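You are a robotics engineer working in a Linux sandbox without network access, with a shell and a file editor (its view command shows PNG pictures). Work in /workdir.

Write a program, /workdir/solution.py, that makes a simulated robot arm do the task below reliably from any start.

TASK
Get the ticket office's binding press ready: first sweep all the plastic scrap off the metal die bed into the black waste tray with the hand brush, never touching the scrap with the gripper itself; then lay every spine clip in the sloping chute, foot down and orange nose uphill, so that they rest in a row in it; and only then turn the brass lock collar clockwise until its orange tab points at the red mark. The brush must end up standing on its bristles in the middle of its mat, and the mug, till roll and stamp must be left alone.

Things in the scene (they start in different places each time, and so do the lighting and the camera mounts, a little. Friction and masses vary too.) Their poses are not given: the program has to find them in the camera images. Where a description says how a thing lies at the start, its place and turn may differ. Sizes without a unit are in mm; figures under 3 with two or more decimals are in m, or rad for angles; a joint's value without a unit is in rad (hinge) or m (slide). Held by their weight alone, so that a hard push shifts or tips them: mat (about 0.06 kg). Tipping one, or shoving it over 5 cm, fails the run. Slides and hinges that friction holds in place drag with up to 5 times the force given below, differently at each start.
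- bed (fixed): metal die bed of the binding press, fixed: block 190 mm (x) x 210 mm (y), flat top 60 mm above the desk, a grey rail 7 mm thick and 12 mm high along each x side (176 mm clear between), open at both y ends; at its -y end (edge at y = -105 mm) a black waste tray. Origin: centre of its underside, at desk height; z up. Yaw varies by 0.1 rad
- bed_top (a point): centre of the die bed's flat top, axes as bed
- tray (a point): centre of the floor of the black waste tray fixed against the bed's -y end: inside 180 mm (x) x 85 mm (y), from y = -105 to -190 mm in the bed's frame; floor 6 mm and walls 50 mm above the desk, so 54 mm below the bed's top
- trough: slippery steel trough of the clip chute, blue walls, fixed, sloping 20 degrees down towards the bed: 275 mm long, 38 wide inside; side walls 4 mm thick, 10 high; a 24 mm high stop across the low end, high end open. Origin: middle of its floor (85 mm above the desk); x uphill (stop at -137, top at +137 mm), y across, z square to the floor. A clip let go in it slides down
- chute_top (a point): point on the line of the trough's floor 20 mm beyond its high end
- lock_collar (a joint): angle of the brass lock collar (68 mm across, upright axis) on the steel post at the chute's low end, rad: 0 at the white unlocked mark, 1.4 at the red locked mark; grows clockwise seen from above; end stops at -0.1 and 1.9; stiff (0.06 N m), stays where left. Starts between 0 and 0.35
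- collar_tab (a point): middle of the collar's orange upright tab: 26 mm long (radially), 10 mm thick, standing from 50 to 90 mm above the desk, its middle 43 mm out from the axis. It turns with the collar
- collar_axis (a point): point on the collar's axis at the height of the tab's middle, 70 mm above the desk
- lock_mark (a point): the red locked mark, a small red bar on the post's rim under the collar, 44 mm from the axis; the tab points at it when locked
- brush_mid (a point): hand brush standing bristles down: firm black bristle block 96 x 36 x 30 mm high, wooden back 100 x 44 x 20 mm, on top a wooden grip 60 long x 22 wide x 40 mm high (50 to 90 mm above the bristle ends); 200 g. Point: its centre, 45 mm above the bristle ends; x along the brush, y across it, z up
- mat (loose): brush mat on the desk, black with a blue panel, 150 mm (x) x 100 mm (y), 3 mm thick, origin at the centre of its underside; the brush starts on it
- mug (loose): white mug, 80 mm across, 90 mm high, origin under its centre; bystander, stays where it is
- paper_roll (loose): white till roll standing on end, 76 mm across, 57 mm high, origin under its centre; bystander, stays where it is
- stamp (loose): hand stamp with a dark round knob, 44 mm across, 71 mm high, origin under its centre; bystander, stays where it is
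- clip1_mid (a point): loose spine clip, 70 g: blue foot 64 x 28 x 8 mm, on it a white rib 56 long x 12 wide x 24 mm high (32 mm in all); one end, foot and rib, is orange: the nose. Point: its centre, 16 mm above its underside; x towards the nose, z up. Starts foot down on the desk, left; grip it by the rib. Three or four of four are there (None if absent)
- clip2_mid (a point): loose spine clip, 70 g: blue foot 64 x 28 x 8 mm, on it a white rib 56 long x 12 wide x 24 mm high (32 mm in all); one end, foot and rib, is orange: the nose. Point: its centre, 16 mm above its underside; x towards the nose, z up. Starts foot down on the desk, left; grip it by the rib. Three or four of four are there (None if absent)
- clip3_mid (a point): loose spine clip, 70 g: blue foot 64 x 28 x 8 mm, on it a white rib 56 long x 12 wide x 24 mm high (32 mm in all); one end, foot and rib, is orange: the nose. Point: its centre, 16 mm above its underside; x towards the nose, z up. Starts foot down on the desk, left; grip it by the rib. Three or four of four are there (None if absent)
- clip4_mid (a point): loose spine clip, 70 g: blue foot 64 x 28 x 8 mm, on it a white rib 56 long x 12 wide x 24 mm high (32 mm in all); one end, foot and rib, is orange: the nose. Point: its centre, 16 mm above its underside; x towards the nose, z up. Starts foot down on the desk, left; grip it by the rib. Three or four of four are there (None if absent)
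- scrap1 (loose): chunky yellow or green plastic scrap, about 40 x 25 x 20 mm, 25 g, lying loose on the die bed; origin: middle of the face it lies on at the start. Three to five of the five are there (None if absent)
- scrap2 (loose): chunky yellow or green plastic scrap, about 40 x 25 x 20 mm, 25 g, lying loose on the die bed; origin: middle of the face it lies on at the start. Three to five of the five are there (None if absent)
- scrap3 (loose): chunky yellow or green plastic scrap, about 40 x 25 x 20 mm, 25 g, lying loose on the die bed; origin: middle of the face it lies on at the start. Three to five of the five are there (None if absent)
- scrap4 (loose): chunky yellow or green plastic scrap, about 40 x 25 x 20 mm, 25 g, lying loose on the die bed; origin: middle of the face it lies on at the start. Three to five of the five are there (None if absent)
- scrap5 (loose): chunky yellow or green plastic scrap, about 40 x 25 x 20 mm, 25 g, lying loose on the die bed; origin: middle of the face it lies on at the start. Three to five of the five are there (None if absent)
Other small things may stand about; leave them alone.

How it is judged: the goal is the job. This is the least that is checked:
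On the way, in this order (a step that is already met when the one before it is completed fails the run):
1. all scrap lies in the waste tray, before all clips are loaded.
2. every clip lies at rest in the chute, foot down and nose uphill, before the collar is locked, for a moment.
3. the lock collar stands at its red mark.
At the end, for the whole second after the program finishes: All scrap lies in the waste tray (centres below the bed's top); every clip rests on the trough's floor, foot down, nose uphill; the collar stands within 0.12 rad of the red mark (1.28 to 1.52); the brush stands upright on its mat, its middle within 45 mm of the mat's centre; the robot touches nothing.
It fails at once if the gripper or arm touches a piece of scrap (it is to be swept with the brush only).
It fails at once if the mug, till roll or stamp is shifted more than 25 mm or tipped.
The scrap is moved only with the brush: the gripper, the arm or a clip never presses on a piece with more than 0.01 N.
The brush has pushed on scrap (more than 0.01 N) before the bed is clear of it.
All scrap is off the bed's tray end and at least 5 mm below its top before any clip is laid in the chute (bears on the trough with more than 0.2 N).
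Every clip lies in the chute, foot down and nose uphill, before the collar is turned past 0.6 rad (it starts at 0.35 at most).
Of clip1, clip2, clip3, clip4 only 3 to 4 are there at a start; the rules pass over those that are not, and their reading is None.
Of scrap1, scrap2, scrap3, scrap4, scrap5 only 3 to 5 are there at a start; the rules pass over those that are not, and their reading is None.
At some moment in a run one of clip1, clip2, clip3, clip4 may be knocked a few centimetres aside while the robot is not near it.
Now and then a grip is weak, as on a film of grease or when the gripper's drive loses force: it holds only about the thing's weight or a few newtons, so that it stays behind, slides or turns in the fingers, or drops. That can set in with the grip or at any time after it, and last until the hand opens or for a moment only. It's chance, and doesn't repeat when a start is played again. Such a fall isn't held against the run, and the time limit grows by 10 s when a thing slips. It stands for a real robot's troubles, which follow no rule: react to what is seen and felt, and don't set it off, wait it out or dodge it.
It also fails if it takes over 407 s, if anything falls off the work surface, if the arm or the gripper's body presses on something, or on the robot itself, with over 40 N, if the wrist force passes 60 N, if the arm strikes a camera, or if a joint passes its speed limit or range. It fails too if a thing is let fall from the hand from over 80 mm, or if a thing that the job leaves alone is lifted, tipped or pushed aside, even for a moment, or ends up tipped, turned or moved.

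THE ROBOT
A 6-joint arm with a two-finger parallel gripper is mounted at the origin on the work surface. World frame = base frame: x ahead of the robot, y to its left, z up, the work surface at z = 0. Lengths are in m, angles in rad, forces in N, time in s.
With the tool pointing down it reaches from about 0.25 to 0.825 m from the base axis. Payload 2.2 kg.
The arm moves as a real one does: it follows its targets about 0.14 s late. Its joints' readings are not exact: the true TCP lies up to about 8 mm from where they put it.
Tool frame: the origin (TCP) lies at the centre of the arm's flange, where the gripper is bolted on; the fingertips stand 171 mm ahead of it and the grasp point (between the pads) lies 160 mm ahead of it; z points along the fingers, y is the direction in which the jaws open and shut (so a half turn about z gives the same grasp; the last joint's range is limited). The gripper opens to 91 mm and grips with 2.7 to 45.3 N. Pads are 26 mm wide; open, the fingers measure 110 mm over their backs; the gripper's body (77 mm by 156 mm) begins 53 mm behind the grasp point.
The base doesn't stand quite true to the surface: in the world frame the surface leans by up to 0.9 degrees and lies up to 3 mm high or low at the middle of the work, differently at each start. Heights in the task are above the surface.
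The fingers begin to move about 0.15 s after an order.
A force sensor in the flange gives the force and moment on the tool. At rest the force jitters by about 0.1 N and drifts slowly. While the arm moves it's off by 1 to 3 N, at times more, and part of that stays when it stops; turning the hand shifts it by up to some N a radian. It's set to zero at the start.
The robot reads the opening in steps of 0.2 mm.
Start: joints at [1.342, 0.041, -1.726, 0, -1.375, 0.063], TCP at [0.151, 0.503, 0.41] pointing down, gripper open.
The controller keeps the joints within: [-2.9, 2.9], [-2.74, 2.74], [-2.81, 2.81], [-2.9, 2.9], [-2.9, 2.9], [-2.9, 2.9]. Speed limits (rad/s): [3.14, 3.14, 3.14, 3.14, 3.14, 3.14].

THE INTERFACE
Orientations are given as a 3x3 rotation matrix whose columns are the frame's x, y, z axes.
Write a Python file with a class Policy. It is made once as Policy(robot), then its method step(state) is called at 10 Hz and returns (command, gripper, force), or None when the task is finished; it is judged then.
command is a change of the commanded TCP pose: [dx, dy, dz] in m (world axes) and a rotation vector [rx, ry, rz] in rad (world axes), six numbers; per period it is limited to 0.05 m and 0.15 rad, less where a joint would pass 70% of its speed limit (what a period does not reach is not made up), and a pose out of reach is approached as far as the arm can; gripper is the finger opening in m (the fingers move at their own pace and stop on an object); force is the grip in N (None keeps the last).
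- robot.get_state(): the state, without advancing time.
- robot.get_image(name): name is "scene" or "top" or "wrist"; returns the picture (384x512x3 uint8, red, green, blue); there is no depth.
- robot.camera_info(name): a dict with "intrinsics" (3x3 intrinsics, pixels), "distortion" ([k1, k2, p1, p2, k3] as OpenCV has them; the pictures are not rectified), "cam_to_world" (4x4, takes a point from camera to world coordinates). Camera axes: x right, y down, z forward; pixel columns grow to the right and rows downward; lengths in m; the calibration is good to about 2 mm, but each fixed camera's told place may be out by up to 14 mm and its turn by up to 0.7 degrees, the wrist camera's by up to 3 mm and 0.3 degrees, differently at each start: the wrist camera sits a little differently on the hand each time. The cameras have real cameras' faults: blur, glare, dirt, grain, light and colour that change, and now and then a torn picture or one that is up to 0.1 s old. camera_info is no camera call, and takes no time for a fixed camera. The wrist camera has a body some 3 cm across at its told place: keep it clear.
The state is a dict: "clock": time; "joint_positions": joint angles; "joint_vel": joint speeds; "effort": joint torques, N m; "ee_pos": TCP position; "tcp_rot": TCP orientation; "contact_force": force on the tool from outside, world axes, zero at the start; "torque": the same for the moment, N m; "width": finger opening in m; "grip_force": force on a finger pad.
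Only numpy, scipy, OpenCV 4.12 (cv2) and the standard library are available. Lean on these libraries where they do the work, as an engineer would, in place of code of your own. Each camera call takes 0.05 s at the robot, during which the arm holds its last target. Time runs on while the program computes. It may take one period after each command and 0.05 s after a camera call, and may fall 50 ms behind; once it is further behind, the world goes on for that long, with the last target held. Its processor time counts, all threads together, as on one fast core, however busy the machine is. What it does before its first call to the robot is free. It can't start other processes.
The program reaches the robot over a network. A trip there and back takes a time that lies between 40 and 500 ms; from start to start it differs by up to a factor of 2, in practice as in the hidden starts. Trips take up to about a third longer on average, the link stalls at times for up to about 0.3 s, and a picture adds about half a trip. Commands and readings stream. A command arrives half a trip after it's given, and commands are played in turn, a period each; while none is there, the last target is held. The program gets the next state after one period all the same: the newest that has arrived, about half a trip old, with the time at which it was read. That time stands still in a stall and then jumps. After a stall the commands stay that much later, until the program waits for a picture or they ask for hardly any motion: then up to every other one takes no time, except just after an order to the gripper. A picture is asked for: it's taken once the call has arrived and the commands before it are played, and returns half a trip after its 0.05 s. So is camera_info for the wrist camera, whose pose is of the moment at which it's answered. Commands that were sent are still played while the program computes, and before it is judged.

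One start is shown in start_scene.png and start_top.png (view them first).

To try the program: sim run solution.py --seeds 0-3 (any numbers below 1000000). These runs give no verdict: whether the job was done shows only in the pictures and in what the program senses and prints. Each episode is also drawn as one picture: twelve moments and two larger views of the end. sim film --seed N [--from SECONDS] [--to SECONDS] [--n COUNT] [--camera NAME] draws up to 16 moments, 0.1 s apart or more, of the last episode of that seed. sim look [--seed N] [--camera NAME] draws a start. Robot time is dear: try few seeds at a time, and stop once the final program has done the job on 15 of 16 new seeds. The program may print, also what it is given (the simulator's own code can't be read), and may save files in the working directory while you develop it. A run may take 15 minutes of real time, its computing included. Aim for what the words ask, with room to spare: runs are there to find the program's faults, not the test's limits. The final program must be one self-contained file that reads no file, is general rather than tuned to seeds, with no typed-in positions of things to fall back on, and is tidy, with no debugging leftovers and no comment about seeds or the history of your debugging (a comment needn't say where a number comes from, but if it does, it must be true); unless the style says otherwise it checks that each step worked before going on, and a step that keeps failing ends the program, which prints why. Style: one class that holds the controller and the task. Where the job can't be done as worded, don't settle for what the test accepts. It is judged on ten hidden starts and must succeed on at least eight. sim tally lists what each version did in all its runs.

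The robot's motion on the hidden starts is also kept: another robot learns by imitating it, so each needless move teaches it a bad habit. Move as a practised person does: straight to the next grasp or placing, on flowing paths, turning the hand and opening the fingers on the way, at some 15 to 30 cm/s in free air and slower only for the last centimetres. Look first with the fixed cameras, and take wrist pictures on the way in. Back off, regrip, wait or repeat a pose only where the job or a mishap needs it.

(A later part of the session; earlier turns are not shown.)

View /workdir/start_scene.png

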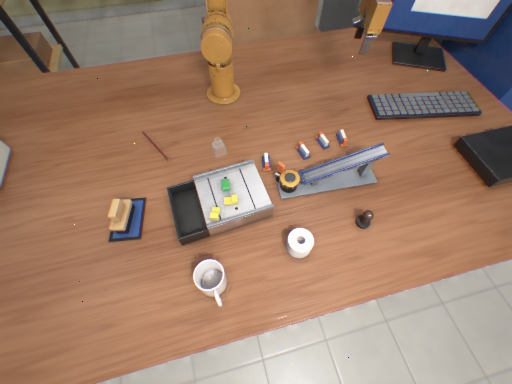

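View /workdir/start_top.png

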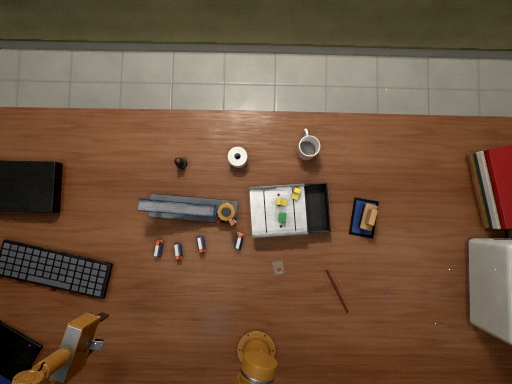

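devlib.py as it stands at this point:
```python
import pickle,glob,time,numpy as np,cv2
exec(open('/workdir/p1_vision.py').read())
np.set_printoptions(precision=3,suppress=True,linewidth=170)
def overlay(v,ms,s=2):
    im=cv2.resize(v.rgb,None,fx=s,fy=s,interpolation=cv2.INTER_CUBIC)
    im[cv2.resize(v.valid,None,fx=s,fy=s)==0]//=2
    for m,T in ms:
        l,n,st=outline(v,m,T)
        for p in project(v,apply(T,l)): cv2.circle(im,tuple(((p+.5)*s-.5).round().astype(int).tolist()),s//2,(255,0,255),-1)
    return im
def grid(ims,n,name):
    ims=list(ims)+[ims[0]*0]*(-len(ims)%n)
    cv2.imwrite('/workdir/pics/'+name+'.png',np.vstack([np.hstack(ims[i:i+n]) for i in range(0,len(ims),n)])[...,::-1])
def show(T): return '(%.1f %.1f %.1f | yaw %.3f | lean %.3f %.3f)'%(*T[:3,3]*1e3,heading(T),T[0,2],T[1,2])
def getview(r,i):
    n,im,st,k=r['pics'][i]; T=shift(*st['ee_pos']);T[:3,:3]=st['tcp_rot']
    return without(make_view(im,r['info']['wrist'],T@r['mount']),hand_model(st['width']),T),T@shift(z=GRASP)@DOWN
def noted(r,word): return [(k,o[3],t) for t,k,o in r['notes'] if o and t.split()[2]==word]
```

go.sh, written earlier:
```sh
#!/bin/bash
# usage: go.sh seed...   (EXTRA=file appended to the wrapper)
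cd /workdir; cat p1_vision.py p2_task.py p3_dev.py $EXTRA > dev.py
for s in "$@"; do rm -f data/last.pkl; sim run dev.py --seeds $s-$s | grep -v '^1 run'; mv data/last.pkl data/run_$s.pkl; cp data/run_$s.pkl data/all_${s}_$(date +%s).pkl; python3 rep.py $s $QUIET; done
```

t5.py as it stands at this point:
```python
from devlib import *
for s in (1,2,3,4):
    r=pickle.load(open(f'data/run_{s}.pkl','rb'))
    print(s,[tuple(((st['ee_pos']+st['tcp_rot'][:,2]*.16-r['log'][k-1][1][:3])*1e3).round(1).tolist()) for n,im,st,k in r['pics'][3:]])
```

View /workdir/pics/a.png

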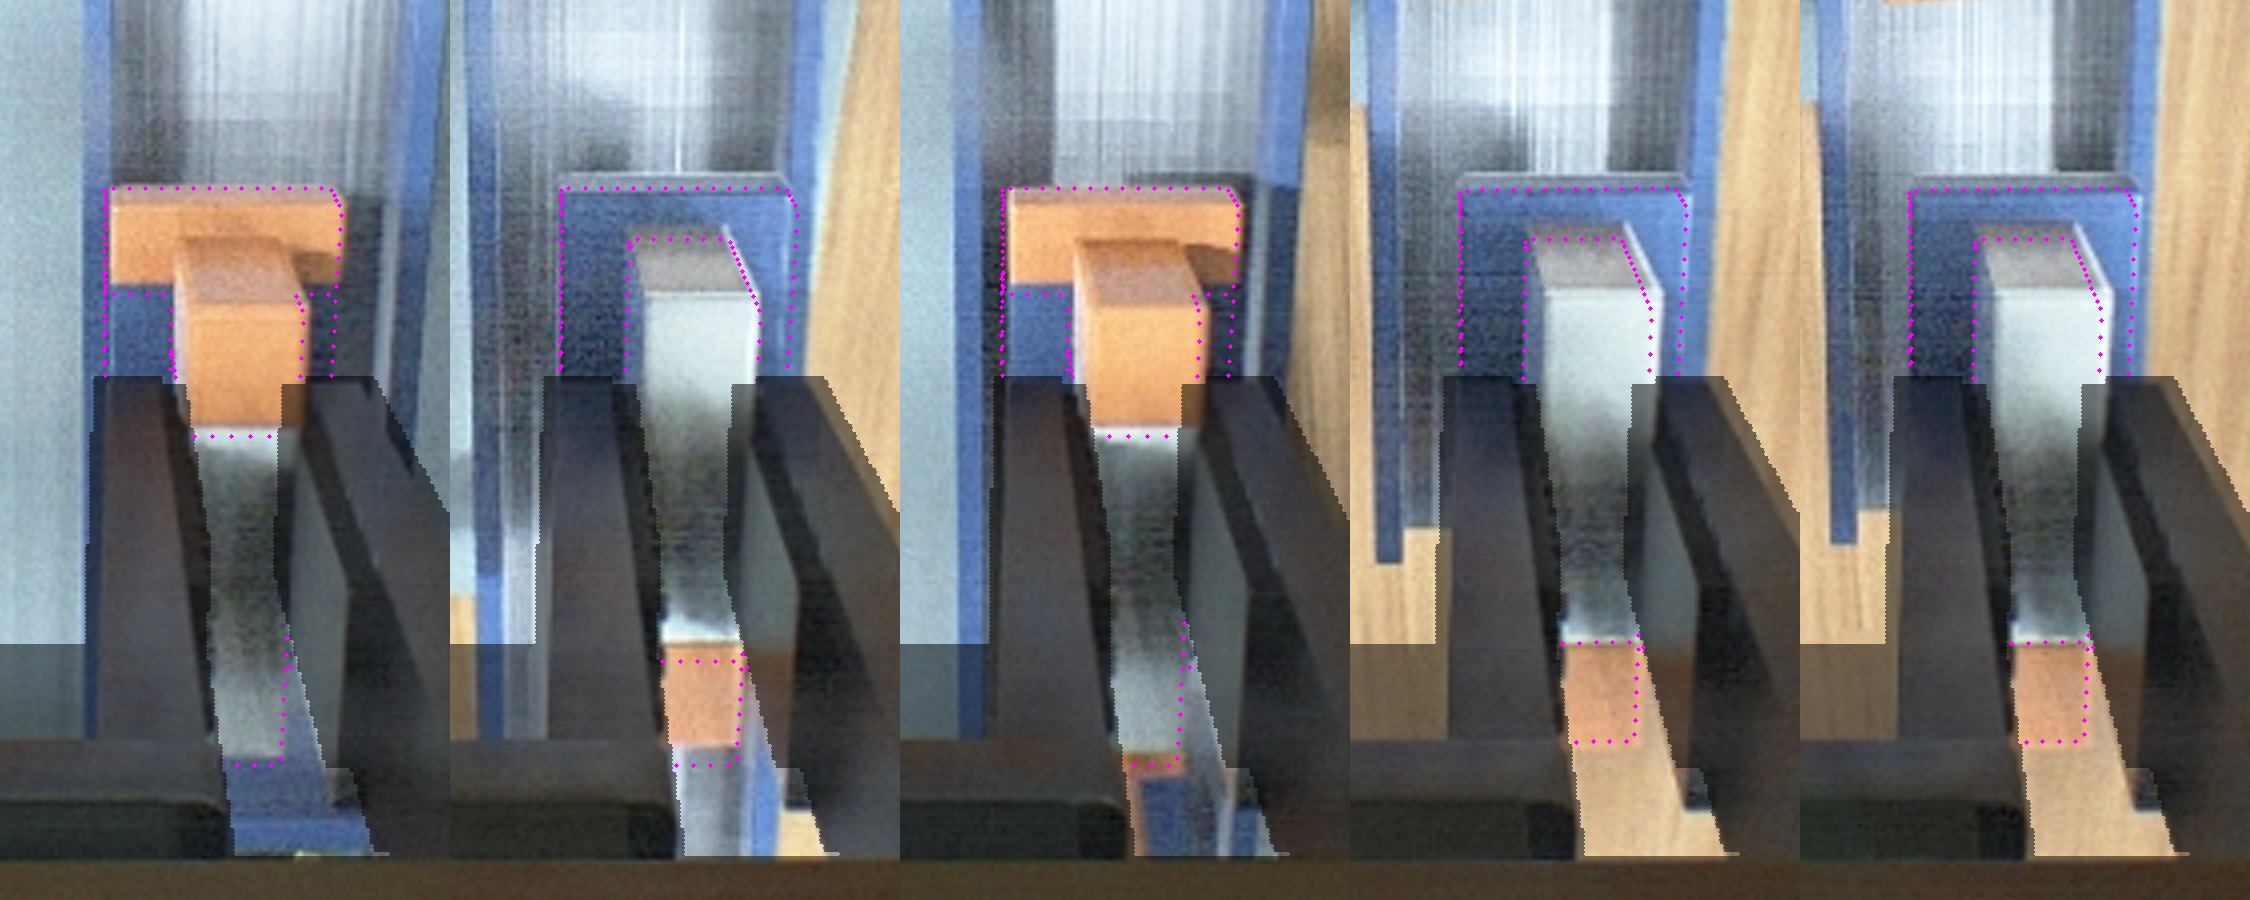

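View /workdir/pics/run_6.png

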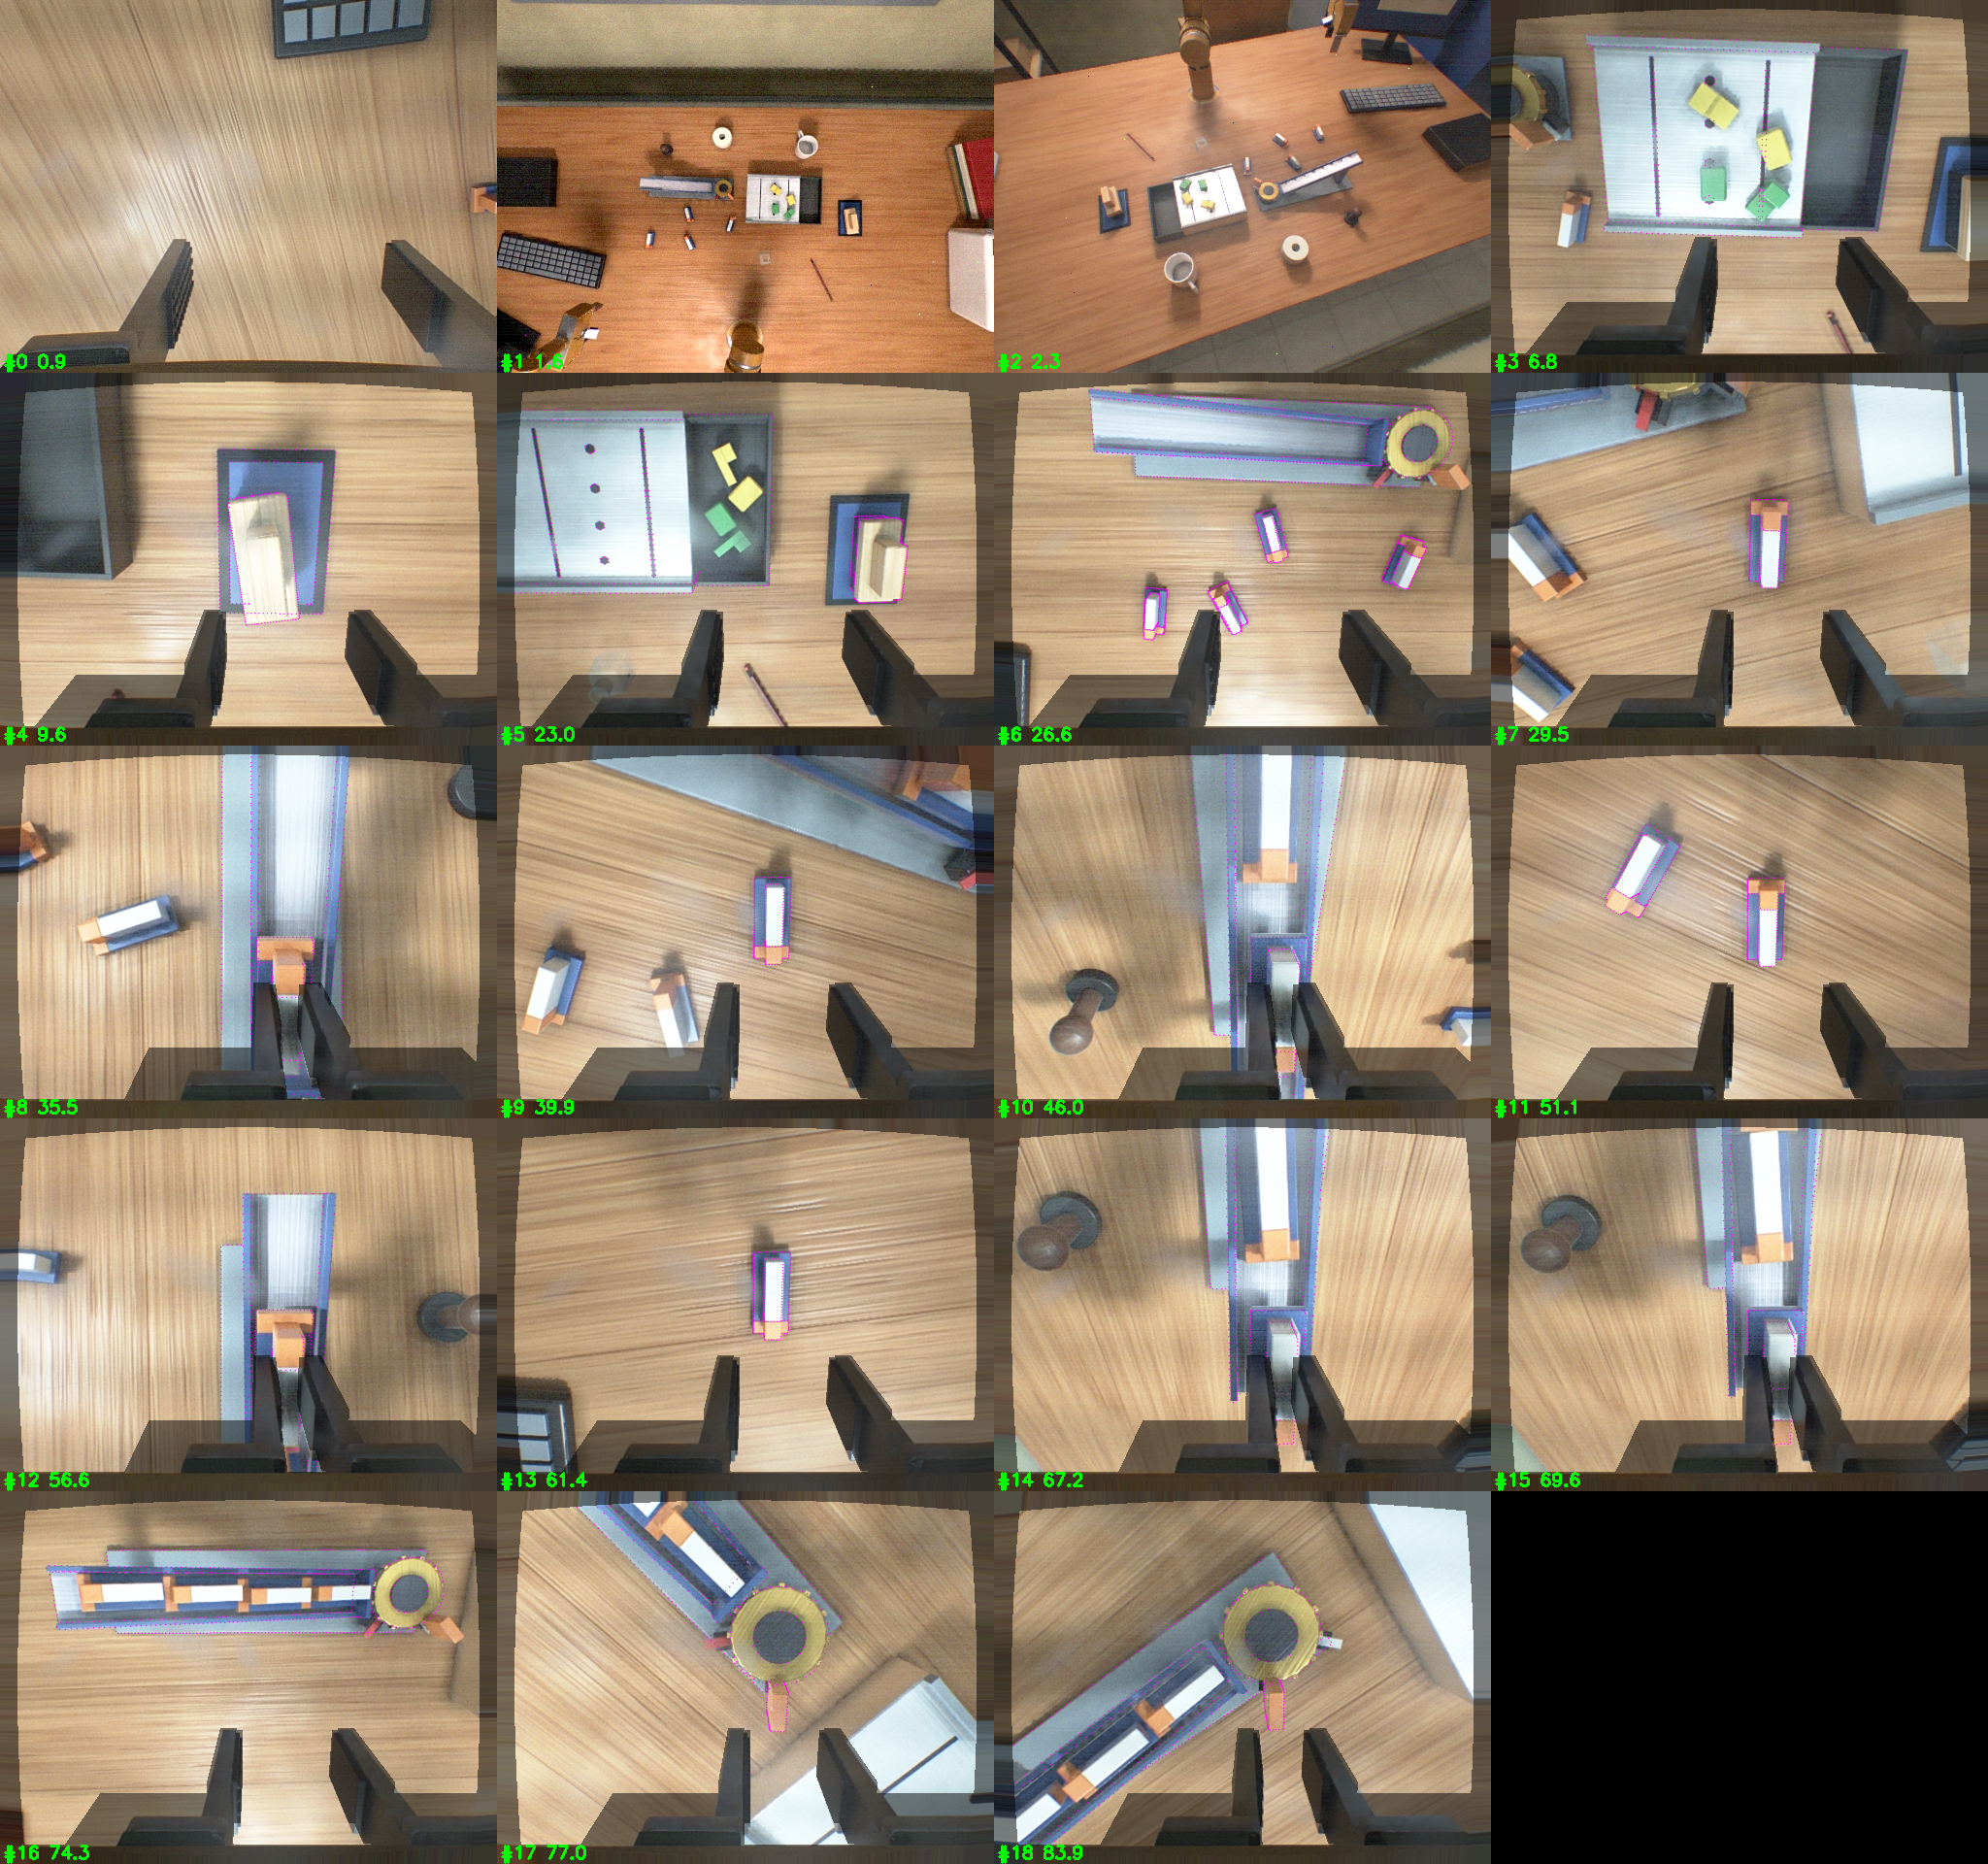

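```bash
cd /workdir; cat > dropbrush.txt <<'E'
    def step(s,st,_base=step):
        c=_base(s,st)
        if c is None: return c
        if not hasattr(s,'dn'): s.dn=0; s.Y=float(open('/workdir/dropy').read())
        if s.hold is BRUSH_HOLD and s.dn==0 and s.picked is not None and gap(s.hand(),s.picked)>.015 and relative(s.bed,s.hand())[1,3]>s.Y: s.dn=1
        if 0<s.dn<4: s.dn+=1; return c[0],0.027,c[2]
        return c
    def load_chute(s):
        raise RuntimeError('test over'); yield
E
for p in "7 -0.24" "8 -0.19" "9 -0.15" "10 -0.11" "12 -0.07" "13 -0.02"; do set -- $p; echo $2 > dropy; EXTRA=dropbrush.txt QUIET=1 ./go.sh $1; done
python3 - <<'E'
from devlib import *
grid([pickle.load(open(f'data/run_{s}.pkl','rb'))['pics'][5][1] for s in (7,8,9,10,12,13)],3,'a')
E
```

View /workdir/pics/a.png

```text
seed 7: ran (18.14 s, 0.36 s of it while the program computed)
  peaks (forces smoothed over 0.04 s; joint_speed as a share of its limit): {'wrist_N': 2.95, 'joint_speed': 0.23}
  printed:
    13.0 s: it slipped from the fingers; trying again
    Stopped: brush lost
seed 7 drawn, picture: /workdir/pics/film_30_7.png
seed 8: ran (17.67 s, 0.31 s of it while the program computed)
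  peaks (forces smoothed over 0.04 s; joint_speed as a share of its limit): {'wrist_N': 3.27, 'joint_speed': 0.24}
  printed:
    12.9 s: it slipped from the fingers; trying again
    Stopped: brush lost
seed 8 drawn, picture: /workdir/pics/film_31_8.png
seed 9: ran (17.88 s, 0.28 s of it while the program computed)
  peaks (forces smoothed over 0.04 s; joint_speed as a share of its limit): {'wrist_N': 2.88, 'joint_speed': 0.22}
  printed:
    13.3 s: it slipped from the fingers; trying again
    Stopped: brush lost
seed 9 drawn, picture: /workdir/pics/film_32_9.png
seed 10: ran (17.24 s, 0.33 s of it while the program computed)
  peaks (forces smoothed over 0.04 s; joint_speed as a share of its limit): {'wrist_N': 2.94, 'joint_speed': 0.22}
  printed:
    12.8 s: it slipped from the fingers; trying again
    Stopped: brush lost
seed 10 drawn, picture: /workdir/pics/film_33_10.png
seed 12: ran (17.02 s, 0.42 s of it while the program computed)
  peaks (forces smoothed over 0.04 s; joint_speed as a share of its limit): {'wrist_N': 3.21, 'joint_speed': 0.23}
  printed:
    12.7 s: the grip went weak; trying again
    Stopped: brush lost
seed 12 drawn, picture: /workdir/pics/film_34_12.png
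seed 13: ran (19.54 s, 0.26 s of it while the program computed)
  peaks (forces smoothed over 0.04 s; joint_speed as a share of its limit): {'wrist_N': 3.09, 'joint_speed': 0.23}
  printed:
    14.4 s: the grip went weak; trying again
    Stopped: brush lost
seed 13 drawn, picture: /workdir/pics/film_35_13.png
```

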